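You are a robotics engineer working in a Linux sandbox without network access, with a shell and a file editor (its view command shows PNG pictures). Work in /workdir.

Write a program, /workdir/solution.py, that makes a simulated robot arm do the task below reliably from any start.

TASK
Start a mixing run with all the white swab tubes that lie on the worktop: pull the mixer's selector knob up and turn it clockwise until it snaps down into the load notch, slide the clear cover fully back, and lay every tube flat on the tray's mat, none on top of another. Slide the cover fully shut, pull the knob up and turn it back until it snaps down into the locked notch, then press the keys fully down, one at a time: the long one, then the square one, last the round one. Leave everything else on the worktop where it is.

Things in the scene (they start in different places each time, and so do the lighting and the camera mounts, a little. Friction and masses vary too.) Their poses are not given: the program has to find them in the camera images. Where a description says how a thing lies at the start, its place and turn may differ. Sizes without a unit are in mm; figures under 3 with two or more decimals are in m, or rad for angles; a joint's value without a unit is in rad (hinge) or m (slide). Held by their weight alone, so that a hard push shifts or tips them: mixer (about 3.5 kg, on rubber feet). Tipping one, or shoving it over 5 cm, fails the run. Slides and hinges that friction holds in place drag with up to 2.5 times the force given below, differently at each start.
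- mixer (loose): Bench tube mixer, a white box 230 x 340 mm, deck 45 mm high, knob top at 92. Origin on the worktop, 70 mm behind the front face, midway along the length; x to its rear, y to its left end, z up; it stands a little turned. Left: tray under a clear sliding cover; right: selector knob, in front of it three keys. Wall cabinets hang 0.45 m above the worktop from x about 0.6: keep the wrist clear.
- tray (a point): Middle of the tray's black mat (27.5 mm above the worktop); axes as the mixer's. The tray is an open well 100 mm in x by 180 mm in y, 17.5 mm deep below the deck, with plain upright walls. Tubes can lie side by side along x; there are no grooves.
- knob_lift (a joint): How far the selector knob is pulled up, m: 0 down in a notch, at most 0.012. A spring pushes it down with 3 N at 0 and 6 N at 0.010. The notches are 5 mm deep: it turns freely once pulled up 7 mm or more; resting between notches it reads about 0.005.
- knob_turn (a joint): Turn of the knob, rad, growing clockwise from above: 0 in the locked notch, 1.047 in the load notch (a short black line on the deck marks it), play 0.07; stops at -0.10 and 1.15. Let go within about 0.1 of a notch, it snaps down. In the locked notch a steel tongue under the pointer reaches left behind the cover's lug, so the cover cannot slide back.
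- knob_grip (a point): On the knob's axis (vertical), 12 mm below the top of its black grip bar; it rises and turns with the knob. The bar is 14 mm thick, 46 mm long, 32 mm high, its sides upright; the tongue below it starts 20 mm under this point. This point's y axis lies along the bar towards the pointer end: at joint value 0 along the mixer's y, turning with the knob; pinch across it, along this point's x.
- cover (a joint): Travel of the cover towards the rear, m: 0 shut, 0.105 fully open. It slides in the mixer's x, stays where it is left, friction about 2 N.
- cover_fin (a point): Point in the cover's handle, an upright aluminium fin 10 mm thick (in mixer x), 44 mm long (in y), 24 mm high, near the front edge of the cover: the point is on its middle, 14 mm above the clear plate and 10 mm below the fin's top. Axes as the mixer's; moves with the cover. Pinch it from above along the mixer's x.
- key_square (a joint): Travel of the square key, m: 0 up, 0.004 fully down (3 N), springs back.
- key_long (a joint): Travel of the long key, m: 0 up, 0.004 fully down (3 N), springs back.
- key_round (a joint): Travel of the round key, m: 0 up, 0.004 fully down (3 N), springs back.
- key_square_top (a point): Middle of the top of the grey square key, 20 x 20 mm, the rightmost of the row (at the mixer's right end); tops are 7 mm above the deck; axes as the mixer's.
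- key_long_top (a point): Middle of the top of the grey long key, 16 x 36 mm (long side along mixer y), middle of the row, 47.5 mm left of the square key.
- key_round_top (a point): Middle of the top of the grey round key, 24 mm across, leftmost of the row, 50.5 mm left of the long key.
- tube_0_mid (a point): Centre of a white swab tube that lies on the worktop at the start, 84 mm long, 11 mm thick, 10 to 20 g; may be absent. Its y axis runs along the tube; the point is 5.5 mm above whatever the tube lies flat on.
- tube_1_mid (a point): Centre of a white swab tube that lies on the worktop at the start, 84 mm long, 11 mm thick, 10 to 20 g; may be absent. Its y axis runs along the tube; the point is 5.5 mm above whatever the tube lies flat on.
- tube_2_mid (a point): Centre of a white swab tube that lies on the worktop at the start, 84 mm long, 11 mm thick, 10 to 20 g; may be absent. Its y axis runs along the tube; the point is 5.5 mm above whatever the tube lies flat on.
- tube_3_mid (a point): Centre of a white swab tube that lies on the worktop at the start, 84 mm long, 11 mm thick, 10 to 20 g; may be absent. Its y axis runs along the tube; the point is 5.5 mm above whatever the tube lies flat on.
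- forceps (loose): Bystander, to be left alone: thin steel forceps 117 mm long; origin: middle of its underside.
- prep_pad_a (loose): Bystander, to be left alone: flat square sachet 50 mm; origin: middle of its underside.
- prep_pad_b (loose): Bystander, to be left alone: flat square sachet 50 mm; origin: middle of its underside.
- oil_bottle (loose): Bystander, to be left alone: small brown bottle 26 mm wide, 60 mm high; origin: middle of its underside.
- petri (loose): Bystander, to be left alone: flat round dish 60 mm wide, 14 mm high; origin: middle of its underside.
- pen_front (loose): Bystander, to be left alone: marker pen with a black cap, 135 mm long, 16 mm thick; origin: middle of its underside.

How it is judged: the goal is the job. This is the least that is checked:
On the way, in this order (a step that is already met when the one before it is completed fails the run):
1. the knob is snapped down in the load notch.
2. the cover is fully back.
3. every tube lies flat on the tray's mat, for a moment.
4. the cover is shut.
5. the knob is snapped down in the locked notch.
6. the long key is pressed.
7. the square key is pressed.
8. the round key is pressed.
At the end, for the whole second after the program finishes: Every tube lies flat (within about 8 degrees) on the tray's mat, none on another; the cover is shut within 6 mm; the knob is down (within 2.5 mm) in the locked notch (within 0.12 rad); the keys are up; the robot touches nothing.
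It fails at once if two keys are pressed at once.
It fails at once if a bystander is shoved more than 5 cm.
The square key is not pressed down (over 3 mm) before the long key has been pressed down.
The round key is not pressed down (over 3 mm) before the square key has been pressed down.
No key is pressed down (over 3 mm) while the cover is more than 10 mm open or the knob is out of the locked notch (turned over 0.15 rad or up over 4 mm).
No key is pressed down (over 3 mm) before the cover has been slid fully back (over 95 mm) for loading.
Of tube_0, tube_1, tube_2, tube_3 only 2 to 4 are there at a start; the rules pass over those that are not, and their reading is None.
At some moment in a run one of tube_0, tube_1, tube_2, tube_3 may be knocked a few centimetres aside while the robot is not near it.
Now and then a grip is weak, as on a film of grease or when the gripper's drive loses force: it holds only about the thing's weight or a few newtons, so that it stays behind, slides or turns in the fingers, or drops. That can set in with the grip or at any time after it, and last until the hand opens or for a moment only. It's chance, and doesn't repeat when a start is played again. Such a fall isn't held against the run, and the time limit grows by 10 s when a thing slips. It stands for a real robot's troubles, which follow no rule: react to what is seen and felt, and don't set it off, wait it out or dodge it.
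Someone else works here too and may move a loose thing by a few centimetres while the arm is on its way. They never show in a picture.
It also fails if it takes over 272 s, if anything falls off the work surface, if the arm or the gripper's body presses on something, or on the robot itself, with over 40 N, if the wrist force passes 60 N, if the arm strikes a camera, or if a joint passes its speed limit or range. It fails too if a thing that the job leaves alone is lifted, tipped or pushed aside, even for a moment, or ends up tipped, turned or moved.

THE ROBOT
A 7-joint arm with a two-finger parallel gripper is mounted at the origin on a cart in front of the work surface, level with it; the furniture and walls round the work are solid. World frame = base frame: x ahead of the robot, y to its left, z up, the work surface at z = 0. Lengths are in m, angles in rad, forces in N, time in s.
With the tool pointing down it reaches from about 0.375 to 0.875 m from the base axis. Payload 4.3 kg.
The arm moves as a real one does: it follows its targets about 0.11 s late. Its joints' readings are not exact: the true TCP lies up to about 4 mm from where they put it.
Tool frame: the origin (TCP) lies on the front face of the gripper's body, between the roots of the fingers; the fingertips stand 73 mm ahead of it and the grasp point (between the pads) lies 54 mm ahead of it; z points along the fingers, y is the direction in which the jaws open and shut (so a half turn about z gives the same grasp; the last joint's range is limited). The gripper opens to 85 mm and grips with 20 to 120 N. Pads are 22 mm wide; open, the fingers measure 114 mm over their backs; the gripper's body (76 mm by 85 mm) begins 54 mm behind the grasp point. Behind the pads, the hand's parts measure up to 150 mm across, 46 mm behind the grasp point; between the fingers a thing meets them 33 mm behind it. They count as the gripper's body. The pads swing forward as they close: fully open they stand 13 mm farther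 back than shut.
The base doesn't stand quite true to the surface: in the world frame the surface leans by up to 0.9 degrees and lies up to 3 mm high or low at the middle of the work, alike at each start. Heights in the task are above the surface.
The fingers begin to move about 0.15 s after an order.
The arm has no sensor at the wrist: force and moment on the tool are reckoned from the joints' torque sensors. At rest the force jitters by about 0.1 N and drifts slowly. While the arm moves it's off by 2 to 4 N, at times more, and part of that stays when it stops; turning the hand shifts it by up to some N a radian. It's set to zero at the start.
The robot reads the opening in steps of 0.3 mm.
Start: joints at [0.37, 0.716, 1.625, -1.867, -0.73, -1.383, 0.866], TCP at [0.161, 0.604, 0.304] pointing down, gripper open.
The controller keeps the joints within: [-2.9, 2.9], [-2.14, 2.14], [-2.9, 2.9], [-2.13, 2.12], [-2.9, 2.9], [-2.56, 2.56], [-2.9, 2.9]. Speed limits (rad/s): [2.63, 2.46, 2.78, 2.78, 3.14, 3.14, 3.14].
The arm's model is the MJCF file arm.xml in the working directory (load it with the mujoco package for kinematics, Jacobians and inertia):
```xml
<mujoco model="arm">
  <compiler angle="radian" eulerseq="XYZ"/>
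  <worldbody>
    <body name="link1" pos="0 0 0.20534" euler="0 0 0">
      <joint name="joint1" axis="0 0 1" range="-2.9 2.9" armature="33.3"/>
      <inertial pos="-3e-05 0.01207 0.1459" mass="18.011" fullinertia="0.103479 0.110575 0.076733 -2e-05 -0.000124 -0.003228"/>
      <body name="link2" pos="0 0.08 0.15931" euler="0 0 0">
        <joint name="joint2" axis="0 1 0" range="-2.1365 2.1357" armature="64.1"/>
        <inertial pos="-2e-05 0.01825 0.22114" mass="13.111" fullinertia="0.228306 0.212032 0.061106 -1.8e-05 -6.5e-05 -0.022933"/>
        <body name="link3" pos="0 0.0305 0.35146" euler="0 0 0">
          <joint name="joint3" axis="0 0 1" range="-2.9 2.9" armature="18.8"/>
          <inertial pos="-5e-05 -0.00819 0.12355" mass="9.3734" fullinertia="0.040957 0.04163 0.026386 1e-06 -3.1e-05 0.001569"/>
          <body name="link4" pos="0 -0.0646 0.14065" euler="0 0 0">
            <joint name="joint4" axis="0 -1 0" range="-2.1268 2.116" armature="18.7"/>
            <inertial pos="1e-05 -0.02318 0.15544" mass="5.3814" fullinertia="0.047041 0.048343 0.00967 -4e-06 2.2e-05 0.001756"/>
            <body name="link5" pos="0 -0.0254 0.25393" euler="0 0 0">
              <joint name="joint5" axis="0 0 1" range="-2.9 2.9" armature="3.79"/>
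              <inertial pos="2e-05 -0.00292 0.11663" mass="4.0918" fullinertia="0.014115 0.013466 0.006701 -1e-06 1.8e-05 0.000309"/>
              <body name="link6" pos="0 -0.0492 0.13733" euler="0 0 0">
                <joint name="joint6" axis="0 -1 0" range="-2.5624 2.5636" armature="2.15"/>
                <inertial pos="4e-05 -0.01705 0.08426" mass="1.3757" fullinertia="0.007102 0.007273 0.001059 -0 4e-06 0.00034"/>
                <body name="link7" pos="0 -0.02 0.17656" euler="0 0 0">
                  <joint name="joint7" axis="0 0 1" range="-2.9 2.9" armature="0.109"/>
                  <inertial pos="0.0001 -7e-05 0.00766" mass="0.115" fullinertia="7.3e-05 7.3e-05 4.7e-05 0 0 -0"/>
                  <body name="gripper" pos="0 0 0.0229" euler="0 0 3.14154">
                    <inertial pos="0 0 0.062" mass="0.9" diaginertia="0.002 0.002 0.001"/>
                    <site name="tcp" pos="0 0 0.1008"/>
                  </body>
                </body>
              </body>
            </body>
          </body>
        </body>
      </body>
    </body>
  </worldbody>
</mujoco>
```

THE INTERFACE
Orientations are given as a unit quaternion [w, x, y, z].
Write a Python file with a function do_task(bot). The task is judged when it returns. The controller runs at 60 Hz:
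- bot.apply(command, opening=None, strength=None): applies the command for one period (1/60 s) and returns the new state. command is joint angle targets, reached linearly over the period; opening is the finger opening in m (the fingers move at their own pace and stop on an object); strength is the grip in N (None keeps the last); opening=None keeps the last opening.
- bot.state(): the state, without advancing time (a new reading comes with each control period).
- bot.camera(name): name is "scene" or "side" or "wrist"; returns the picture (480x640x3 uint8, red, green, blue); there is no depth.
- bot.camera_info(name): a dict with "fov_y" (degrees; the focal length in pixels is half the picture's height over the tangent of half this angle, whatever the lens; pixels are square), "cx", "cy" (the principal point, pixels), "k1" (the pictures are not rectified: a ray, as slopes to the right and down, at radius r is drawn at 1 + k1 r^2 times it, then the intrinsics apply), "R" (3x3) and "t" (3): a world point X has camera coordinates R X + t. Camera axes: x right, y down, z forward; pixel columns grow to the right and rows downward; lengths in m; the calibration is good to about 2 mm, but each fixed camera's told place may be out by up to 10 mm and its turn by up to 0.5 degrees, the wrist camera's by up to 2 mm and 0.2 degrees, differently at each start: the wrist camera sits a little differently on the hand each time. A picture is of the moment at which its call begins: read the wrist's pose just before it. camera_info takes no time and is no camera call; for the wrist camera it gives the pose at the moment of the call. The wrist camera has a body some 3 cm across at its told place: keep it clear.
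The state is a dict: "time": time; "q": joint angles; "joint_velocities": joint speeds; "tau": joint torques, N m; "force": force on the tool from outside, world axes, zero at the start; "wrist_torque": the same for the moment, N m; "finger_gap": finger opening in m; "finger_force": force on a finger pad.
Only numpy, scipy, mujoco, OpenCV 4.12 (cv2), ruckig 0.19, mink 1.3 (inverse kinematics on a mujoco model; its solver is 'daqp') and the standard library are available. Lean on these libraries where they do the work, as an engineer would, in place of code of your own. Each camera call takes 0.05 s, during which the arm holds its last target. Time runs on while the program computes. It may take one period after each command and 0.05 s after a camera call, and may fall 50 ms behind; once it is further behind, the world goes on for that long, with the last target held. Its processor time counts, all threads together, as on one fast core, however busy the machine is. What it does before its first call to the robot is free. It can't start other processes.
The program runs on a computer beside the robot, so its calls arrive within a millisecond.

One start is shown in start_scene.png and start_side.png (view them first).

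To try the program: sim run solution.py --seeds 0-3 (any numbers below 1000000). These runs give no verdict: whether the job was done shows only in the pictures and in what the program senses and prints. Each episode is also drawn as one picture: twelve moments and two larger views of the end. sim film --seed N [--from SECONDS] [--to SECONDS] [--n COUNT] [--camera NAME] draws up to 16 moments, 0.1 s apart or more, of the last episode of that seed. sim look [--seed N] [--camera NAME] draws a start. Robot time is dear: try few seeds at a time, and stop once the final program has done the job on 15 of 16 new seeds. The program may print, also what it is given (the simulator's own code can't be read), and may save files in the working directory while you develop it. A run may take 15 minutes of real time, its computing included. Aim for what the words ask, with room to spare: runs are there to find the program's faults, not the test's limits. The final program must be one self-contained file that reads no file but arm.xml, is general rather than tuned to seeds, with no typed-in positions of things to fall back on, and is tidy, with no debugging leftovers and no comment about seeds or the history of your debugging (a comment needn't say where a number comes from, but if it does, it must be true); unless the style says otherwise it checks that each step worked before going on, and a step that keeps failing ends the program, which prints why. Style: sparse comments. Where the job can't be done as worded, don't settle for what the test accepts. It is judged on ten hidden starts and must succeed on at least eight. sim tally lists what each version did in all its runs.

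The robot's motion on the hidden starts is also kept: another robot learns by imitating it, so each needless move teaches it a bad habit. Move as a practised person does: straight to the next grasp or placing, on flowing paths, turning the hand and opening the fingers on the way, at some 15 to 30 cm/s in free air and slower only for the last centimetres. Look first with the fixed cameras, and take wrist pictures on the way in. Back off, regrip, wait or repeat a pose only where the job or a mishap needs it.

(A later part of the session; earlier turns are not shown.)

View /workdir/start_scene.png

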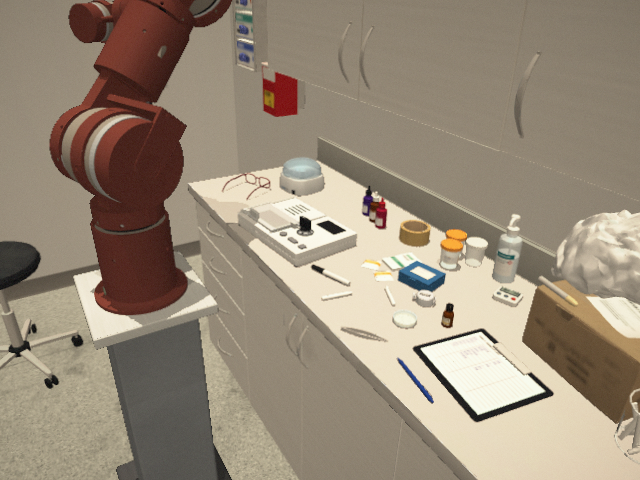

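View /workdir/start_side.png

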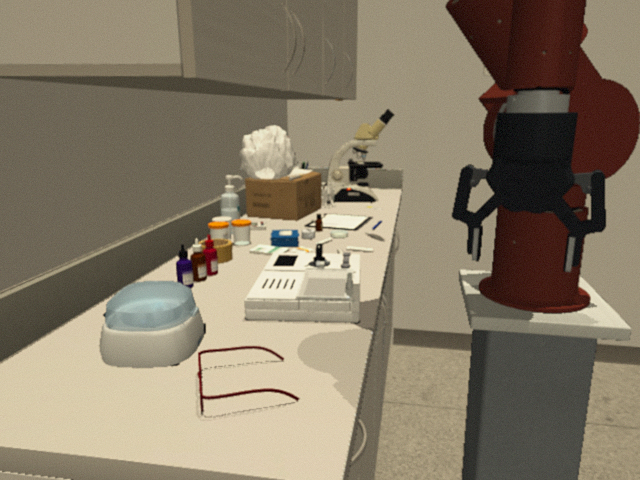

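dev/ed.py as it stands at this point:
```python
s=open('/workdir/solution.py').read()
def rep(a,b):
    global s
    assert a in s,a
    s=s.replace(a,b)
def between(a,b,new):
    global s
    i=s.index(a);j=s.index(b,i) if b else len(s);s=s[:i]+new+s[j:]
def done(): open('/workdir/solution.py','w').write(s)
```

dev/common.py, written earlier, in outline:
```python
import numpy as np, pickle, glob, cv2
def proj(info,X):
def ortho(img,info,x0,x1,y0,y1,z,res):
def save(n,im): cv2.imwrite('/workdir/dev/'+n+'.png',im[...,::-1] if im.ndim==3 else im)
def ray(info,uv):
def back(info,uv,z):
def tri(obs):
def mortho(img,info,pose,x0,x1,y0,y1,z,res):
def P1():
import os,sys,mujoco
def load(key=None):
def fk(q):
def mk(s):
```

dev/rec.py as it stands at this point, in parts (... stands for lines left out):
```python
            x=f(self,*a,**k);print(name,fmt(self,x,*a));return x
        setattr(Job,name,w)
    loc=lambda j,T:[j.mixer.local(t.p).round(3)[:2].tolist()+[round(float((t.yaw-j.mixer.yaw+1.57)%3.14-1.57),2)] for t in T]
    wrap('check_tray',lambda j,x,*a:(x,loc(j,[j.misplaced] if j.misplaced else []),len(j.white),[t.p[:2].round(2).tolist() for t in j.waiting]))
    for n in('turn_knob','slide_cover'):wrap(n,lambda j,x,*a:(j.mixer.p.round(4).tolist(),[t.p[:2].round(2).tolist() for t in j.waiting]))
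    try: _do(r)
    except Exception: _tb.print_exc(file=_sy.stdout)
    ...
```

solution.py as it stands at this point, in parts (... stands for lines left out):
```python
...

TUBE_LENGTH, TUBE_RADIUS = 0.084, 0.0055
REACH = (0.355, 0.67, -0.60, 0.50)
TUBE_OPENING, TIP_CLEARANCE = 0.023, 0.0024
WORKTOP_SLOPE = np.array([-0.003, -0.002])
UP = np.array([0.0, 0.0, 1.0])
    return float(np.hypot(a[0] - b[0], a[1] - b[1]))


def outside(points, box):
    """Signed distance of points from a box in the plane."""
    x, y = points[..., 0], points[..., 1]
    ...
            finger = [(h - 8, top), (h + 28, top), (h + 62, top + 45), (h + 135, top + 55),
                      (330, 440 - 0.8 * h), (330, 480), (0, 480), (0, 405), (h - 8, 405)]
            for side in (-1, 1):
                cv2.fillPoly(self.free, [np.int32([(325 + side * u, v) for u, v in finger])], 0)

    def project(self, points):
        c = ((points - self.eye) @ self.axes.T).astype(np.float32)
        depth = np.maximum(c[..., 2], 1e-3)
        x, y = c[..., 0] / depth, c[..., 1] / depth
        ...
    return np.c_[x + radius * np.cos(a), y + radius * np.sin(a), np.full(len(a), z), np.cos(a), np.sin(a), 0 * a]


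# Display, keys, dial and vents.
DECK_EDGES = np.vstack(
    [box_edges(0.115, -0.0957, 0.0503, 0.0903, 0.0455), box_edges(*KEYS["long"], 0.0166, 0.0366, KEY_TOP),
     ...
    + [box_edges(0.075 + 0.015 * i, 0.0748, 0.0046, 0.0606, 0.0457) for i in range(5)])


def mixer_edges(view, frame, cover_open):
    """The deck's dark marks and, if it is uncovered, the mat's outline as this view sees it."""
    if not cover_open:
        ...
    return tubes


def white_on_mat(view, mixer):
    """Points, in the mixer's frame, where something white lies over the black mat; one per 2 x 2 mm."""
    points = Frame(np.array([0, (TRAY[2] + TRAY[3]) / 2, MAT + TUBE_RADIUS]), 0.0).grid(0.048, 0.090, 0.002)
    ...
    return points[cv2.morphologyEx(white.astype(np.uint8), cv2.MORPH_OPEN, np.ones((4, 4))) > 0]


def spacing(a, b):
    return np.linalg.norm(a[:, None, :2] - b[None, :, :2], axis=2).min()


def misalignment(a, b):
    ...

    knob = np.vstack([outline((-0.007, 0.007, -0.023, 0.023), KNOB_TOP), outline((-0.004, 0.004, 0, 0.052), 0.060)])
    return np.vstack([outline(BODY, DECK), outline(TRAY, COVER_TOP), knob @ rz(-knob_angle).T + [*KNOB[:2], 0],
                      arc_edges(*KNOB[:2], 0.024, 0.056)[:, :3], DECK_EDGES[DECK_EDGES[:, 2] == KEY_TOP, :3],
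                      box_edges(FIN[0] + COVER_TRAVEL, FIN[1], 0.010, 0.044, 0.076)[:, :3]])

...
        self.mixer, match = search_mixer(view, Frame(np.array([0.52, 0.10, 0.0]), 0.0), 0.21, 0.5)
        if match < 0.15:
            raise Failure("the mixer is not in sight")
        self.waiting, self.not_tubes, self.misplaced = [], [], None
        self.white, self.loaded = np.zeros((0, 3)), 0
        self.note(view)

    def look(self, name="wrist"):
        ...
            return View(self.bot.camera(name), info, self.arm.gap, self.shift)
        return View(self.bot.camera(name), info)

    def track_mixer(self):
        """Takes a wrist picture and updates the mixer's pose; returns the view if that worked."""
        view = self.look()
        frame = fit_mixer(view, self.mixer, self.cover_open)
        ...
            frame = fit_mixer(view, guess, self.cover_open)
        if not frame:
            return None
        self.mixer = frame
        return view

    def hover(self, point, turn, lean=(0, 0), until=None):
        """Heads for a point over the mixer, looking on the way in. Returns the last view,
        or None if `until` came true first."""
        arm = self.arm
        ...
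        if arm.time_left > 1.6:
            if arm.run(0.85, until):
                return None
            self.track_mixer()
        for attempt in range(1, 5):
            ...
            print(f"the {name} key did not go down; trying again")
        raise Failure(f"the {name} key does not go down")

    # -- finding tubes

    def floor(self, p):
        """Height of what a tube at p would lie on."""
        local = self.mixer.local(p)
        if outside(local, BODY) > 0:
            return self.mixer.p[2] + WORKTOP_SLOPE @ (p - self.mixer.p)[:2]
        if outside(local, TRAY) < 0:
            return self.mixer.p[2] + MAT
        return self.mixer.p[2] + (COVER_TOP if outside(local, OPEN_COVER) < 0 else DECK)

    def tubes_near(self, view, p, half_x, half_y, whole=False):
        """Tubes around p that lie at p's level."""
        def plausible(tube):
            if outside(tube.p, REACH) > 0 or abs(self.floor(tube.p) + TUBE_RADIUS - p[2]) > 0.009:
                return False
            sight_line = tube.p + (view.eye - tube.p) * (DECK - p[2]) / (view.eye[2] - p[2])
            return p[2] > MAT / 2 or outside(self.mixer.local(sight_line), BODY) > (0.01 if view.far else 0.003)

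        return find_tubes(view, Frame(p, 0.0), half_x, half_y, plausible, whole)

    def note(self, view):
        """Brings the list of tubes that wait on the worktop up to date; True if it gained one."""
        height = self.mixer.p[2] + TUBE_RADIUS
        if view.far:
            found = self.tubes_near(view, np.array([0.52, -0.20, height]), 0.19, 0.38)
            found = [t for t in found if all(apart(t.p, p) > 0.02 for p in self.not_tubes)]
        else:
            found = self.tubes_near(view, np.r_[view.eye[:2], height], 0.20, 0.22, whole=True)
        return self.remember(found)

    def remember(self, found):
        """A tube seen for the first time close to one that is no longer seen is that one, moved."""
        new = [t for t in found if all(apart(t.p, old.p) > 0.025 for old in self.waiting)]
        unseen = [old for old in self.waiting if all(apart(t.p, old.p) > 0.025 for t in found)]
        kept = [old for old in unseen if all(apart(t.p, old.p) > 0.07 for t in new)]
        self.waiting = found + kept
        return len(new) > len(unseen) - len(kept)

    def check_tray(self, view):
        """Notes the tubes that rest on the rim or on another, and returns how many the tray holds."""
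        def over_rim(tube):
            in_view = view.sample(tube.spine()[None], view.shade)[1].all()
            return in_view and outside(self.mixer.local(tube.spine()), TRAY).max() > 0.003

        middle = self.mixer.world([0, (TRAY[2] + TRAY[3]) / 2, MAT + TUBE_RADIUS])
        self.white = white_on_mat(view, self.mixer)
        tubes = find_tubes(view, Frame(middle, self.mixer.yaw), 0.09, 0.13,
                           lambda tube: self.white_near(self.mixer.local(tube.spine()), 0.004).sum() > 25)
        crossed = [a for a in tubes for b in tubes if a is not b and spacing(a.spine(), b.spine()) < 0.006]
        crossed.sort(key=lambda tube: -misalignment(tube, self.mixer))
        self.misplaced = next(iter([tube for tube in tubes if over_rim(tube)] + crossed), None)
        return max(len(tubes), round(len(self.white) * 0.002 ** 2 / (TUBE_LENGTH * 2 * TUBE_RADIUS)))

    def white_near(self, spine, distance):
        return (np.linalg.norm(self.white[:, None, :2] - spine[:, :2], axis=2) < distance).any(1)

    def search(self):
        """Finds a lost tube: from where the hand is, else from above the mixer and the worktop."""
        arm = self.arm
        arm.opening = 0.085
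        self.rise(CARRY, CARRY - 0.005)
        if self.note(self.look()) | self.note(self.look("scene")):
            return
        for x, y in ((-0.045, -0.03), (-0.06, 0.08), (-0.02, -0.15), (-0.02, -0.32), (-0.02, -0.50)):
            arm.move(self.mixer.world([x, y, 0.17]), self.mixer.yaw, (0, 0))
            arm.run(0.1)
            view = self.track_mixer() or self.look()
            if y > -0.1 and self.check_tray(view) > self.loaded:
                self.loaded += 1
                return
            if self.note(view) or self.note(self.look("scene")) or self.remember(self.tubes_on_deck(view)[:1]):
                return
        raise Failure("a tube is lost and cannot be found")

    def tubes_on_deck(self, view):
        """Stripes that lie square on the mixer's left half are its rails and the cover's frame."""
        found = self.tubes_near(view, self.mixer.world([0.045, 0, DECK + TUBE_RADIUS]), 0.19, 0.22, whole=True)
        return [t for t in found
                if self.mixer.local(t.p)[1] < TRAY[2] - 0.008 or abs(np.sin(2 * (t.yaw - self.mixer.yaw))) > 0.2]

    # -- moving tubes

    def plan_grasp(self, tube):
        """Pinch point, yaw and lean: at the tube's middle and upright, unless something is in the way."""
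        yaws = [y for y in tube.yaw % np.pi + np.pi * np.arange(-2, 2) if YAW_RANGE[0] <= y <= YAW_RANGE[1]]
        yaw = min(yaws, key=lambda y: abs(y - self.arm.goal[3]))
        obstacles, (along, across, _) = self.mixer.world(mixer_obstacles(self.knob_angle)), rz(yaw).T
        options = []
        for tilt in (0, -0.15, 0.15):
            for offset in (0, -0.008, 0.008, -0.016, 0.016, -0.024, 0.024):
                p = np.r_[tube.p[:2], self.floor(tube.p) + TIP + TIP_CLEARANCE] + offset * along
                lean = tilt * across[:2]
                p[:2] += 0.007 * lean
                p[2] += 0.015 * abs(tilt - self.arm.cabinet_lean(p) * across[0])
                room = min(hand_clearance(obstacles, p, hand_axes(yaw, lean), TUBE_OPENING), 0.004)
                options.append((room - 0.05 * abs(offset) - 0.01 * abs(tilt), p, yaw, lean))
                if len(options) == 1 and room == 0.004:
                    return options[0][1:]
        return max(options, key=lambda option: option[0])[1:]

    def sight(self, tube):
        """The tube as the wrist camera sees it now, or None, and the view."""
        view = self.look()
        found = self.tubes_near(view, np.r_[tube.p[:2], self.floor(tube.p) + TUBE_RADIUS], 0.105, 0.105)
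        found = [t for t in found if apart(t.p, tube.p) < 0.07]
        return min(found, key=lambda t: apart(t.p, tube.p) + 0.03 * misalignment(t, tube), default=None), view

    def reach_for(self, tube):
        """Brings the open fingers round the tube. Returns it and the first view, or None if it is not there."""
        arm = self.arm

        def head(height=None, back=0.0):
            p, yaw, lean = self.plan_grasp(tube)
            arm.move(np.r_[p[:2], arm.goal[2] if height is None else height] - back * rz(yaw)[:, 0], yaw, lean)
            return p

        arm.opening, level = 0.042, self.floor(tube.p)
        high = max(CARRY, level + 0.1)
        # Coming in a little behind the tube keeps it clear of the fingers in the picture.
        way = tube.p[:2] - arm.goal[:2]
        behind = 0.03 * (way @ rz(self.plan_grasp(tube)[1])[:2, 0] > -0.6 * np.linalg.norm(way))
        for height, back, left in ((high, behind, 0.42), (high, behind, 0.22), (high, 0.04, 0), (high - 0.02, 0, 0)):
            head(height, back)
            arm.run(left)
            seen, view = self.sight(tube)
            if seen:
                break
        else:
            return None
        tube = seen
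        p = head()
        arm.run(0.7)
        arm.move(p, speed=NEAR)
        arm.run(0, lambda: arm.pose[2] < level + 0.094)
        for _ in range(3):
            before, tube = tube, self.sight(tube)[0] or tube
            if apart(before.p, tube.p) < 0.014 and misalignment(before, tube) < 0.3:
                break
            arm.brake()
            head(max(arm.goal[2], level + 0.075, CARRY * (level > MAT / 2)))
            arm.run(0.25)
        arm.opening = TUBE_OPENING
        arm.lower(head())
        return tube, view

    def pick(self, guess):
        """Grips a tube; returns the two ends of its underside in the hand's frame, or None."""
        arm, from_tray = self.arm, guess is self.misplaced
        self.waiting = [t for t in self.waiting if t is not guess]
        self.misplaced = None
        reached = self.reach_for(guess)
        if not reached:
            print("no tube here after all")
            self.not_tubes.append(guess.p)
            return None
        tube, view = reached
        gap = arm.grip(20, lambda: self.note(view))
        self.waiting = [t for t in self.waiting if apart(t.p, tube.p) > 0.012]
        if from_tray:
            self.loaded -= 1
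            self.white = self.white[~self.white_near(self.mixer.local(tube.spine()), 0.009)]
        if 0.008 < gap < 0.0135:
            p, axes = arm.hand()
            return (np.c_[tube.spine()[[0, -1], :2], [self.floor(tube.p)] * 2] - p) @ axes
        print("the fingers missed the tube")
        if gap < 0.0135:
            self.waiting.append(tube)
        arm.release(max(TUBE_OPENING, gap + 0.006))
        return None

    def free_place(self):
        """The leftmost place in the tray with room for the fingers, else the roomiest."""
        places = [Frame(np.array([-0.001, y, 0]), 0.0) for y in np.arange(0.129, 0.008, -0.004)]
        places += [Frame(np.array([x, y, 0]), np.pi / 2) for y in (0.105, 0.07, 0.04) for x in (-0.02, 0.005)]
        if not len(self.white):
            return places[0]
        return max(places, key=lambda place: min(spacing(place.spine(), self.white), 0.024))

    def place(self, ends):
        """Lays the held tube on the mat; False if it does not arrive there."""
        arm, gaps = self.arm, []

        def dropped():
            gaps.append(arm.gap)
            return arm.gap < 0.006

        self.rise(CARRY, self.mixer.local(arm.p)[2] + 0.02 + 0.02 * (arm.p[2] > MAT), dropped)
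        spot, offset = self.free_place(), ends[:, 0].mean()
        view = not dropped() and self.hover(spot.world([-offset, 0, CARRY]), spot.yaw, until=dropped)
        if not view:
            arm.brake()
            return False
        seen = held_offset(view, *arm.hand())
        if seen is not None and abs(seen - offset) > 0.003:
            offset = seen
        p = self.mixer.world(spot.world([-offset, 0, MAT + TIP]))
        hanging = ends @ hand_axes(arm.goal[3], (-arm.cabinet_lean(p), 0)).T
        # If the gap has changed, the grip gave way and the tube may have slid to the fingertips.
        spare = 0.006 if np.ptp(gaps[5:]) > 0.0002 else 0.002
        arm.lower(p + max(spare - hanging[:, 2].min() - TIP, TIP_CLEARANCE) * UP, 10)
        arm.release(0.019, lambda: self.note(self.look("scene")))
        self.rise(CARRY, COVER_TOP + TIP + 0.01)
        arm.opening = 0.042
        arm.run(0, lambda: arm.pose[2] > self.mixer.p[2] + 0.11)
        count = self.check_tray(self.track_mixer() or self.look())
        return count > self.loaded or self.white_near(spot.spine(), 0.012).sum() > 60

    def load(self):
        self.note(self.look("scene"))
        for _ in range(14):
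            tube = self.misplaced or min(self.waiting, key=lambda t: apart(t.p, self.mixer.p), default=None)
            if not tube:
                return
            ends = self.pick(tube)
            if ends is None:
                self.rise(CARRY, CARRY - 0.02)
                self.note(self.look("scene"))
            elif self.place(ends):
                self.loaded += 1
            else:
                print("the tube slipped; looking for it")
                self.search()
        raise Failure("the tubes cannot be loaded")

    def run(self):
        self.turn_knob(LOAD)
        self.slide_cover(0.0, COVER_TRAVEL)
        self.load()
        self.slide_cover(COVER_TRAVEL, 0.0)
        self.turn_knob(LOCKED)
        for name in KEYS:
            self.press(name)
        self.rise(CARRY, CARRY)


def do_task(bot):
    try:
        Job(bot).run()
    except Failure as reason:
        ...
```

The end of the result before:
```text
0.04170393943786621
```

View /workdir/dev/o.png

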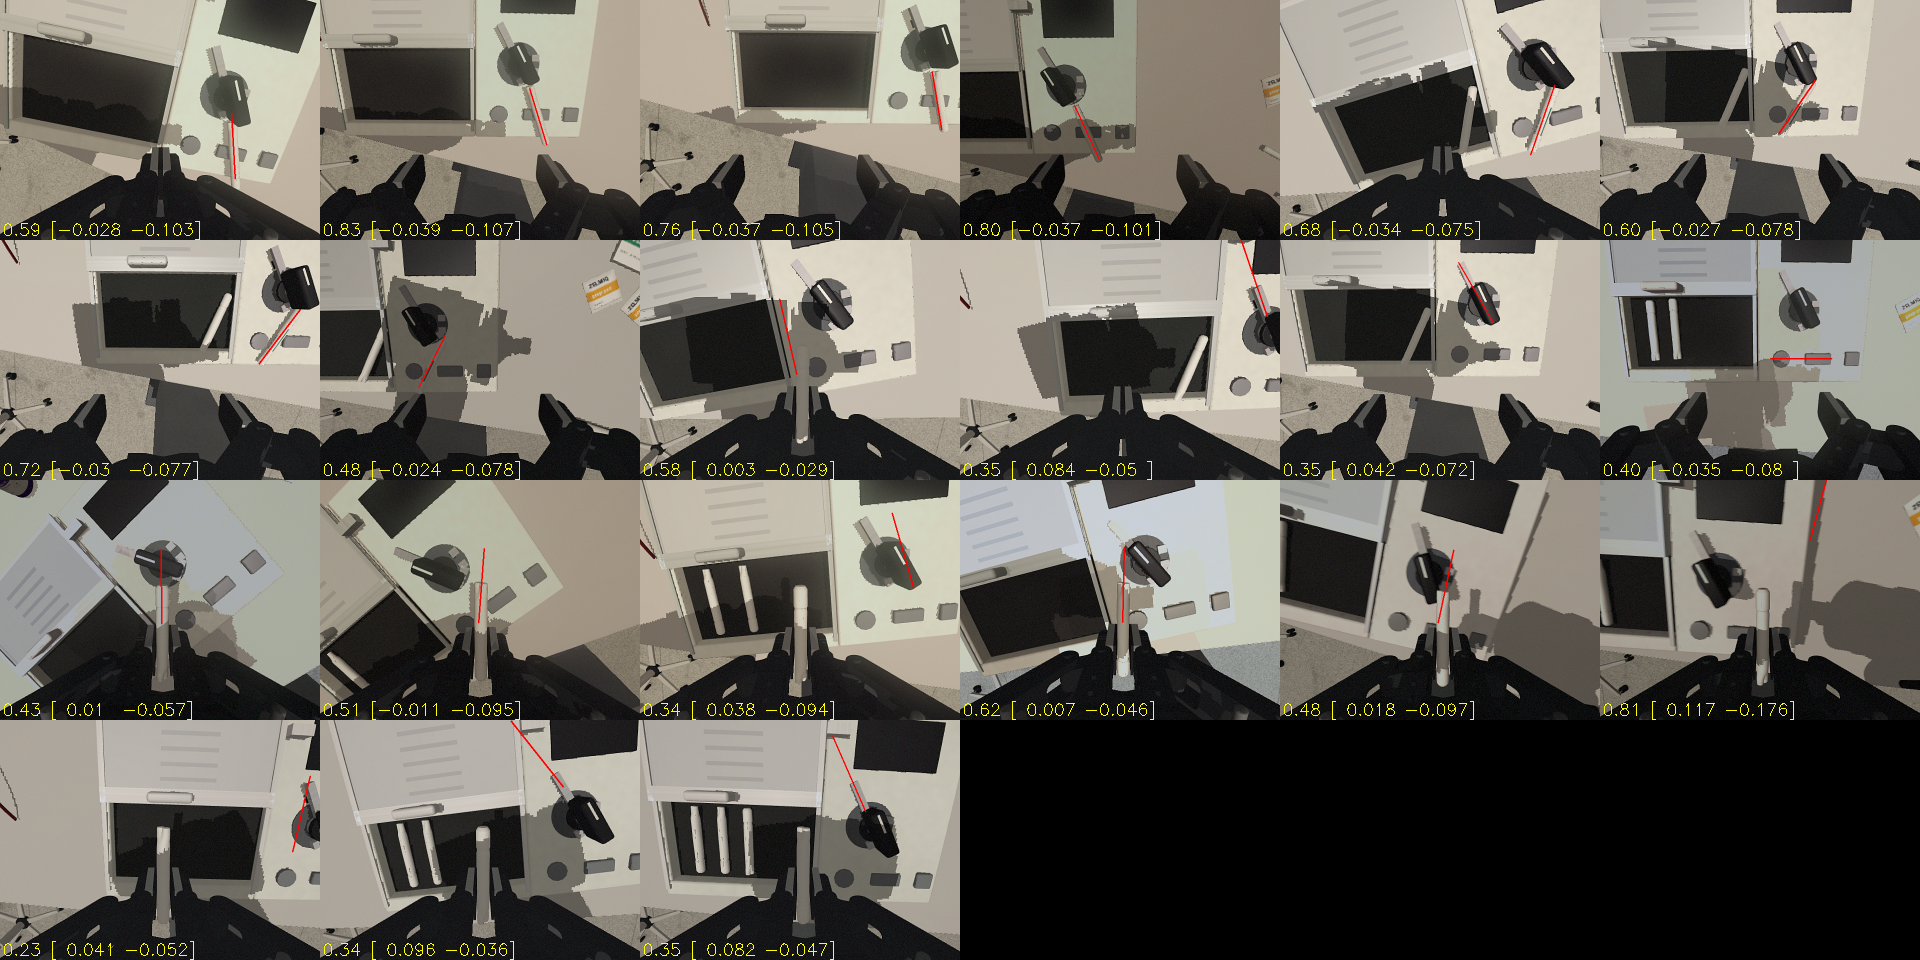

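```bash
cd /workdir/dev && cat > e3.py <<'E'
from ed import *
rep('''                cv2.fillPoly(self.free, [np.int32([(325 + side * u, v) for u, v in finger])], 0)
''','''                cv2.fillPoly(self.free, [np.int32([(325 + side * u, v) for u, v in finger])], 0)
            if holds_tube(gap):
                self.free[150:, 304:347] = 0
''')
rep('''def outside(points, box):''','''def holds_tube(gap):
    return 0.007 < gap < 0.0135


def outside(points, box):''')
between("def white_on_mat(","def spacing(",'''def tube_on_deck(view, mixer):
    """The best pair of parallel edges on the deck's right half, if it is clear enough to be a tube.

    White on white, a tube is not brighter than its ground.
    """
    points = Frame(np.array([0.01, -0.11, DECK + 0.008]), 0.0).grid(0.115, 0.10, 0.001)
    rgb, free = view.sample(mixer.world(points), view.image)
    free = cv2.erode(free.astype(np.uint8), np.ones((7, 7))) * (points[..., 1] < TRAY[2] - 0.006)
    if not free.any():
        return None
    shade = cv2.GaussianBlur(logarithm(rgb[..., 2]), (0, 0), 0.8)
    gy, gx = np.gradient(shade)
    pale = (shade > np.median(shade[free > 0]) - 1) & (np.linalg.norm(points[..., :2] - KNOB[:2], axis=2) > 0.02)
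    before_display = outside(points, (BODY[0], 0.089, BODY[2], 0)) < -0.006
    (h, w), best, tube = shade.shape, 0.5, None
    for angle in np.arange(0, np.pi, np.pi / 60):
        c, s = np.cos(angle), np.sin(angle)
        edge = np.clip((abs(gy * c - gx * s) - 2 * abs(gx * c + gy * s)) / 0.012, 0, 1) * free
        if abs(np.sin(2 * angle)) < 0.5:
            edge *= before_display
        turn = cv2.getRotationMatrix2D((w / 2, h / 2), np.degrees(angle), 1)
        edge, inside = cv2.split(cv2.warpAffine(np.float32(np.dstack([edge, pale])), turn, (w, h)))
        edge = cv2.dilate(cv2.blur(edge, (7, 1)), np.ones((3, 1)))
        score = cv2.blur(np.minimum(np.roll(edge, 5, 0), np.roll(edge, -5, 0)) * inside, (81, 3))
        _, top, _, pixel = cv2.minMaxLoc(score)
        middle = points[0, 0] + 0.001 * np.r_[cv2.invertAffineTransform(turn) @ [*pixel, 1], 0]
        if top > best and outside(middle, BODY) < 0:
            best, tube = top, Frame(middle, angle)
    if not tube:
        return None
    on_keys = spacing(tube.spine()[3:-3], KEY_EDGES) < 0.003
    tube.p[2] = (KEY_TOP if on_keys else DECK) + TUBE_RADIUS
    return Frame(mixer.world(tube.p), mixer.yaw + tube.yaw)


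MAT_MIDDLE = np.array([0, (TRAY[2] + TRAY[3]) / 2, MAT + TUBE_RADIUS])
MAT_CELLS = Frame(MAT_MIDDLE, 0.0).grid(0.048, 0.090, 0.002)
CELLS_PER_TUBE = TUBE_LENGTH * 2 * TUBE_RADIUS / 0.002 ** 2


def white_on_mat(view, mixer):
    """Which of the mat's cells are in view, and on which something white lies."""
    shade, free = view.sample(mixer.world(MAT_CELLS), view.shade)
    eye = mixer.local(view.eye)
    for height, margin in ((MAT, 0.002), (COVER_TOP, 0.005)):
        free &= outside(eye + (MAT_CELLS - eye) * (eye[2] - height) / (eye[2] - MAT_MIDDLE[2]), TRAY) < -margin
    stands_out = cv2.morphologyEx(np.where(free, shade, 0), cv2.MORPH_TOPHAT, np.ones((25, 25))) > 0.6
    white = free & stands_out & (shade > np.percentile(view.shade[::8, ::8], 90) - 0.95)
    return free, cv2.morphologyEx(white.astype(np.uint8), cv2.MORPH_OPEN, np.ones((3, 3))) > 0


''')
rep("""def spacing(a, b):
    return np.linalg.norm(a[:, None, :2] - b[None, :, :2], axis=2).min()
""","""def distances(points, others):
    \"\"\"Distance in the plane from each point to the nearest of the others.\"\"\"
    return np.linalg.norm(points[:, None, :2] - others[:, :2], axis=2).min(1, initial=np.inf)


def spacing(a, b):
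    return distances(a, b).min()
""")
between("# Display, keys","def mixer_edges",'''KEY_EDGES = np.vstack([box_edges(*KEYS["long"], 0.0166, 0.0366, KEY_TOP),
                       box_edges(*KEYS["square"], 0.0206, 0.0206, KEY_TOP),
                       arc_edges(*KEYS["round"], 0.0123, KEY_TOP)])
# Keys, display, dial and vents.
DECK_EDGES = np.vstack(
    [KEY_EDGES, box_edges(0.115, -0.0957, 0.0503, 0.0903, 0.0455), arc_edges(0.0297, -0.0755, 0.027, 0.046, 0.9)]
    + [box_edges(0.075 + 0.015 * i, 0.0748, 0.0046, 0.0606, 0.0457) for i in range(5)])


''')
rep("DECK_EDGES[DECK_EDGES[:, 2] == KEY_TOP, :3]","KEY_EDGES[:, :3]")
rep("""        self.waiting, self.not_tubes, self.misplaced = [], [], None
        self.white, self.loaded = np.zeros((0, 3)), 0
""","""        self.waiting, self.not_tubes, self.stray = [], [], None
        self.covered, self.loaded = np.zeros(MAT_CELLS.shape[:2], bool), 0
""")
rep('''updates the mixer's pose; returns''','''updates the mixer's pose and the map of its mat; returns''')
rep("""        self.mixer = frame
        return view
""","""        self.mixer = frame
        if self.cover_open:
            self.covered = np.where(*white_on_mat(view, frame), self.covered)
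        return view
""")
between("    # -- finding tubes","    def run(self):\n        self.turn_knob",'''    # -- finding tubes

    def floor(self, p):
        """Height of what a tube at p would lie on."""
        local = self.mixer.local(p)
        if outside(local, BODY) > 0:
            return self.mixer.p[2] + WORKTOP_SLOPE @ (p - self.mixer.p)[:2]
        if outside(local, TRAY) < 0:
            return self.mixer.p[2] + MAT
        return self.mixer.p[2] + (COVER_TOP if outside(local, OPEN_COVER) < 0 else DECK)

    def laid(self, tubes):
        return [Frame(np.r_[t.p[:2], self.floor(t.p) + TUBE_RADIUS], t.yaw) for t in tubes]

    def tubes_near(self, view, p, half_x, half_y, whole=False):
        """Tubes on the worktop around p."""
        height = self.mixer.p[2] + TUBE_RADIUS

        def plausible(tube):
            sight_line = tube.p + (view.eye - tube.p) * (DECK - height) / (view.eye[2] - height)
            return (outside(tube.p, REACH) < 0 < outside(self.mixer.local(tube.p), BODY)
                    and outside(self.mixer.local(sight_line), BODY) > (0.01 if view.far else 0.003))

        return self.laid(find_tubes(view, Frame(np.r_[p[:2], height], 0.0), half_x, half_y, plausible, whole))

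    def note(self, view):
        """Brings the list of tubes that wait on the worktop up to date; returns one that it gained, if any."""
        if view.far:
            found = self.tubes_near(view, np.array([0.52, -0.20]), 0.19, 0.38)
            found = [t for t in found if all(apart(t.p, p) > 0.02 for p in self.not_tubes)]
        else:
            found = self.tubes_near(view, view.eye, 0.20, 0.22, whole=True)
        new = [t for t in found if all(apart(t.p, old.p) > 0.025 for old in self.waiting)]
        unseen = [old for old in self.waiting if all(apart(t.p, old.p) > 0.025 for t in found)]
        # A new tube close to one that is no longer seen is that one, moved.
        self.waiting = found + [old for old in unseen if all(apart(t.p, old.p) > 0.07 for t in new)]
        return next((t for t in new if all(apart(t.p, old.p) > 0.07 for old in unseen)), None)

    @property
    def white(self):
        return MAT_CELLS[self.covered]

    def check_tray(self):
        """Returns how many tubes the tray holds; one that rests on the rim or on another becomes the stray."""
        def over_rim(tube):
            in_view = view.sample(tube.spine()[None], view.shade)[1].all()
            return in_view and outside(self.mixer.local(tube.spine()), TRAY).max() > 0.003

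        view = self.track_mixer() or self.look()
        tubes = self.laid(find_tubes(
            view, Frame(self.mixer.world(MAT_MIDDLE), self.mixer.yaw), 0.09, 0.13,
            lambda tube: (distances(self.white, self.mixer.local(tube.spine())) < 0.004).sum() > 25))
        crossed = [a for a in tubes for b in tubes if a is not b and spacing(a.spine(), b.spine()) < 0.006]
        crossed.sort(key=lambda tube: -misalignment(tube, self.mixer))
        self.stray = next(iter([tube for tube in tubes if over_rim(tube)] + crossed), None)
        return max(len(tubes), round(len(self.white) / CELLS_PER_TUBE))

    def search(self):
        """Finds a lost tube: from where the hand is, else from above the mixer, else above the worktop."""
        arm = self.arm
        arm.opening = 0.060
        self.rise(CARRY, CARRY - 0.005)
        self.stray = self.note(self.look()) or self.note(self.look("scene"))
        views = [self.mixer.world([-0.045, y, 0.17]) for y in (-0.02, 0.07, -0.14)]
        views += [np.array([0.40, self.mixer.p[1] - y, 0.17]) for y in (0.3, 0.5)]
        for k, p in enumerate(views):
            if self.stray:
                return
            arm.move(p, self.mixer.yaw, (0, 0))
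            arm.run(0.1)
            if k < 2 and self.check_tray() > self.loaded:
                self.loaded += 1
                return
            view = self.look()
            self.stray = self.note(view) or self.note(self.look("scene"))
            if k < 3 and not self.stray:
                self.stray = tube_on_deck(view, self.mixer)
        if not self.stray:
            raise Failure("a tube is lost and cannot be found")

    # -- moving tubes

    def plan_grasp(self, tube):
        """Pinch point, yaw and lean: at the tube's middle and upright, unless something is in the way."""
        yaws = [y for y in tube.yaw % np.pi + np.pi * np.arange(-2, 2) if YAW_RANGE[0] <= y <= YAW_RANGE[1]]
        yaw = min(yaws, key=lambda y: abs(y - self.arm.goal[3]))
        along, across, _ = rz(yaw).T
        obstacles = self.mixer.world(np.vstack([mixer_obstacles(self.knob_angle), self.white + TUBE_RADIUS * UP]))
        options = []
        for tilt in (0, -0.15, 0.15):
            for offset in (0, -0.008, 0.008, -0.016, 0.016, -0.024, 0.024):
                p = tube.p + offset * along + (TIP + TIP_CLEARANCE - TUBE_RADIUS) * UP
                lean = tilt * across[:2]
                p[:2] += 0.007 * lean
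                p[2] += 0.015 * abs(tilt - self.arm.cabinet_lean(p) * across[0])
                room = min(hand_clearance(obstacles, p, hand_axes(yaw, lean), TUBE_OPENING), 0.004)
                options.append((room - 0.05 * abs(offset) - 0.01 * abs(tilt), p, yaw, lean))
                if len(options) == 1 and room == 0.004:
                    return options[0][1:]
        return max(options, key=lambda option: option[0])[1:]

    def sight(self, tube):
        """The tube as the wrist camera sees it now, or None, and the view."""
        view = self.look()
        found = [t for t in self.tubes_near(view, tube.p, 0.105, 0.105) if apart(t.p, tube.p) < 0.07]
        return min(found, key=lambda t: apart(t.p, tube.p) + 0.03 * misalignment(t, tube), default=None), view

    def reach_for(self, tube):
        """Brings the open fingers round a tube on the worktop.

        Returns the tube and the first view of it, or two Nones if it is not there.
        """
        arm, level = self.arm, self.floor(tube.p)

        def head(height=None, back=0.0):
            p, yaw, lean = self.plan_grasp(tube)
            arm.move(np.r_[p[:2], arm.goal[2] if height is None else height] - back * rz(yaw)[:, 0], yaw, lean)
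            return p

        arm.opening = 0.042
        # Coming in a little behind the tube keeps it clear of the fingers in the picture.
        way = tube.p[:2] - arm.goal[:2]
        behind = 0.03 * (way @ rz(self.plan_grasp(tube)[1])[:2, 0] > -0.6 * np.linalg.norm(way))
        for height, back, left in ((CARRY, behind, 0.42), (CARRY, behind, 0.22), (CARRY, 0.04, 0), (0.105, 0, 0)):
            head(height, back)
            arm.run(left)
            seen, view = self.sight(tube)
            if seen:
                break
        else:
            return None, None
        tube = seen
        p = head()
        arm.run(0.7)
        arm.move(p, speed=NEAR)
        arm.run(0, lambda: arm.pose[2] < level + 0.094)
        for _ in range(3):
            before, tube = tube, self.sight(tube)[0] or tube
            if apart(before.p, tube.p) < 0.014 and misalignment(before, tube) < 0.3:
                break
            arm.brake()
            head(max(arm.goal[2], level + 0.075))
            arm.run(0.25)
        arm.opening = TUBE_OPENING
        arm.lower(head())
        return tube, view

    def feel_for(self, tube):
        """Brings the open fingers round a tube on the mixer, where little is sure about its height."""
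        arm = self.arm
        own = distances(self.white, self.mixer.local(tube.spine())) < 0.009
        self.loaded -= int(own.sum() > 25)
        self.covered[self.covered.copy()] = ~own
        p, yaw, lean = self.plan_grasp(tube)
        arm.opening = TUBE_OPENING
        arm.move(np.r_[p[:2], CARRY], yaw, lean)
        arm.run(0.3)
        if arm.push(p + 0.016 * UP, -UP, 3, 0.007, 0.016):
            arm.goal[2] += 0.001
        arm.touching = False

    def pick(self, guess):
        """Grips a tube; returns the two ends of its underside in the hand's frame, or None if it is not there."""
        arm, tube = self.arm, guess
        self.waiting, self.stray = [t for t in self.waiting if t is not guess], None
        if outside(self.mixer.local(guess.p), BODY) < 0:
            self.feel_for(guess)
            arm.grip(20)
        else:
            tube, view = self.reach_for(guess)
            if not tube:
                self.not_tubes.append(guess.p)
                return None
            arm.grip(20, lambda: self.note(view))
        self.waiting = [t for t in self.waiting if apart(t.p, tube.p) > 0.012]
        p, axes = arm.hand()
        return (tube.spine()[[0, -1]] - TUBE_RADIUS * UP - p) @ axes

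    def room(self, place):
        return min(spacing(place.spine(), self.white), FINGER_ROOM + 0.003)

    def place(self, ends):
        """Lays the held tube on the mat, at the leftmost roomy place; False if it does not arrive there."""
        arm, gaps = self.arm, []

        def dropped():
            gaps.append(arm.gap)
            return not holds_tube(arm.gap)

        def approach():
            place = max(PLACES, key=self.room)
            return place, self.hover(place.world([-offset, 0, CARRY]), place.yaw, until=dropped)

        if dropped():
            arm.release(max(TUBE_OPENING, arm.gap + 0.006))
            return False
        self.rise(CARRY, 0.1 if arm.p[2] > MAT else 0.033, dropped)
        offset = ends[:, 0].mean()
        spot, view = (None, None) if dropped() else approach()
        if view and self.room(spot) < min(max(map(self.room, PLACES)) - 0.002, FINGER_ROOM):
            spot, view = approach()
        if not view:
            arm.brake()
            return False
        seen = held_offset(view, *arm.hand())
        if seen is not None and abs(seen - offset) > 0.003:
            offset = seen
        p = self.mixer.world(spot.world([-offset, 0, MAT + TIP]))
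        hanging = ends @ hand_axes(arm.goal[3], (-arm.cabinet_lean(p), 0)).T
        # If the gap has changed, the grip gave way and the tube may have slid to the fingertips.
        spare = 0.006 if np.ptp(gaps[6:]) > 0.0002 else 0.002
        lowest = TIP_CLEARANCE + (2 * TUBE_RADIUS if self.room(spot) < FINGER_ROOM - 0.003 else 0)
        arm.lower(p + max(spare - hanging[:, 2].min() - TIP, lowest) * UP, 10)
        arm.release(0.019, lambda: self.note(self.look("scene")))
        self.rise(CARRY, COVER_TOP + TIP + 0.01)
        arm.opening = 0.042
        arm.run(0, lambda: arm.pose[2] > self.mixer.p[2] + 0.11)
        return self.check_tray() > self.loaded or (distances(self.white, spot.spine()) < 0.012).sum() > 60

    def load(self):
        self.note(self.look("scene"))
        for _ in range(14):
            stray = self.stray
            tube = stray or min(self.waiting, key=lambda t: apart(t.p, self.mixer.p), default=None)
            if not tube:
                return
            ends = self.pick(tube)
            if ends is None and not stray:
                print("no tube here after all")
                self.note(self.look("scene"))
            elif ends is not None and self.place(ends):
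                self.loaded += 1
            else:
                print("the tube got away; looking for it")
                self.search()
        raise Failure("the tubes cannot be loaded")

''')
rep("""CELLS_PER_TUBE = TUBE_LENGTH * 2 * TUBE_RADIUS / 0.002 ** 2
""","""CELLS_PER_TUBE = TUBE_LENGTH * 2 * TUBE_RADIUS / 0.002 ** 2
PLACES = ([Frame(np.array([-0.001, y, 0]), 0.0) for y in np.arange(0.129, 0.008, -0.004)]
          + [Frame(np.array([x, y, 0]), np.pi / 2) for y in (0.105, 0.07, 0.04) for x in (-0.02, 0.005)])
""")
rep("TUBE_OPENING, TIP_CLEARANCE = 0.023, 0.0024","TUBE_OPENING, TIP_CLEARANCE, FINGER_ROOM = 0.023, 0.0024, 0.021")
done()
E
python e3.py && sed -i 's/loc(j,\[j.misplaced\] if j.misplaced else \[\])/loc(j,[j.stray] if j.stray else [])/' rec.py && python - <<'E'
s=open('rec.py').read()
s=s.replace("    for n in('turn_knob'","    wrap('search',lambda j,x:loc(j,[j.stray] if j.stray else []))\n    for n in('turn_knob'")
open('rec.py','w').write(s)
E
cat > mp.py <<'E'
from common import *
import solution as X
T=[]
for key in sys.argv[1:]:
  L,S=load(key);cov=np.zeros(X.MAT_CELLS.shape[:2],bool)
  for s in S[2:]:
    w=s['where']
    if s['cam']!='wrist' or not s['open'] or 'track_mixer' not in w:continue
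    v=mk(s);m=X.fit_mixer(v,X.Frame(*s['mixer']),True)
    if not m: print('nofit',key,s['s']['time'],w);continue
    fr,wh=X.white_on_mat(v,m);cov=np.where(fr,wh,cov);im=v.sample(m.world(X.MAT_CELLS),v.image)[0]
    o=np.dstack([cov*255,(cov&fr)*255,fr*90]).astype(np.uint8);im=cv2.resize(np.hstack([im,o]),None,fx=1.6,fy=1.6);cv2.putText(im,'%s %.0f'%(key[:4],s['s']['time']),(0,10),0,.4,(255,0,0));T.append(im)
T+=[T[0]*0]*(-len(T)%12);save('o',np.vstack([np.hstack(T[i:i+12]) for i in range(0,len(T),12)]))
E
python mp.py d3 o4702155 o4898421 4804404 4819787 4757494 4760730
```

View /workdir/dev/o.png

```text
nofit d3 29.0 load/search/track_mixer
nofit 4757494 16.75 load/place/hover/track_mixer
nofit 4757494 35.9833 load/place/hover/track_mixer
```

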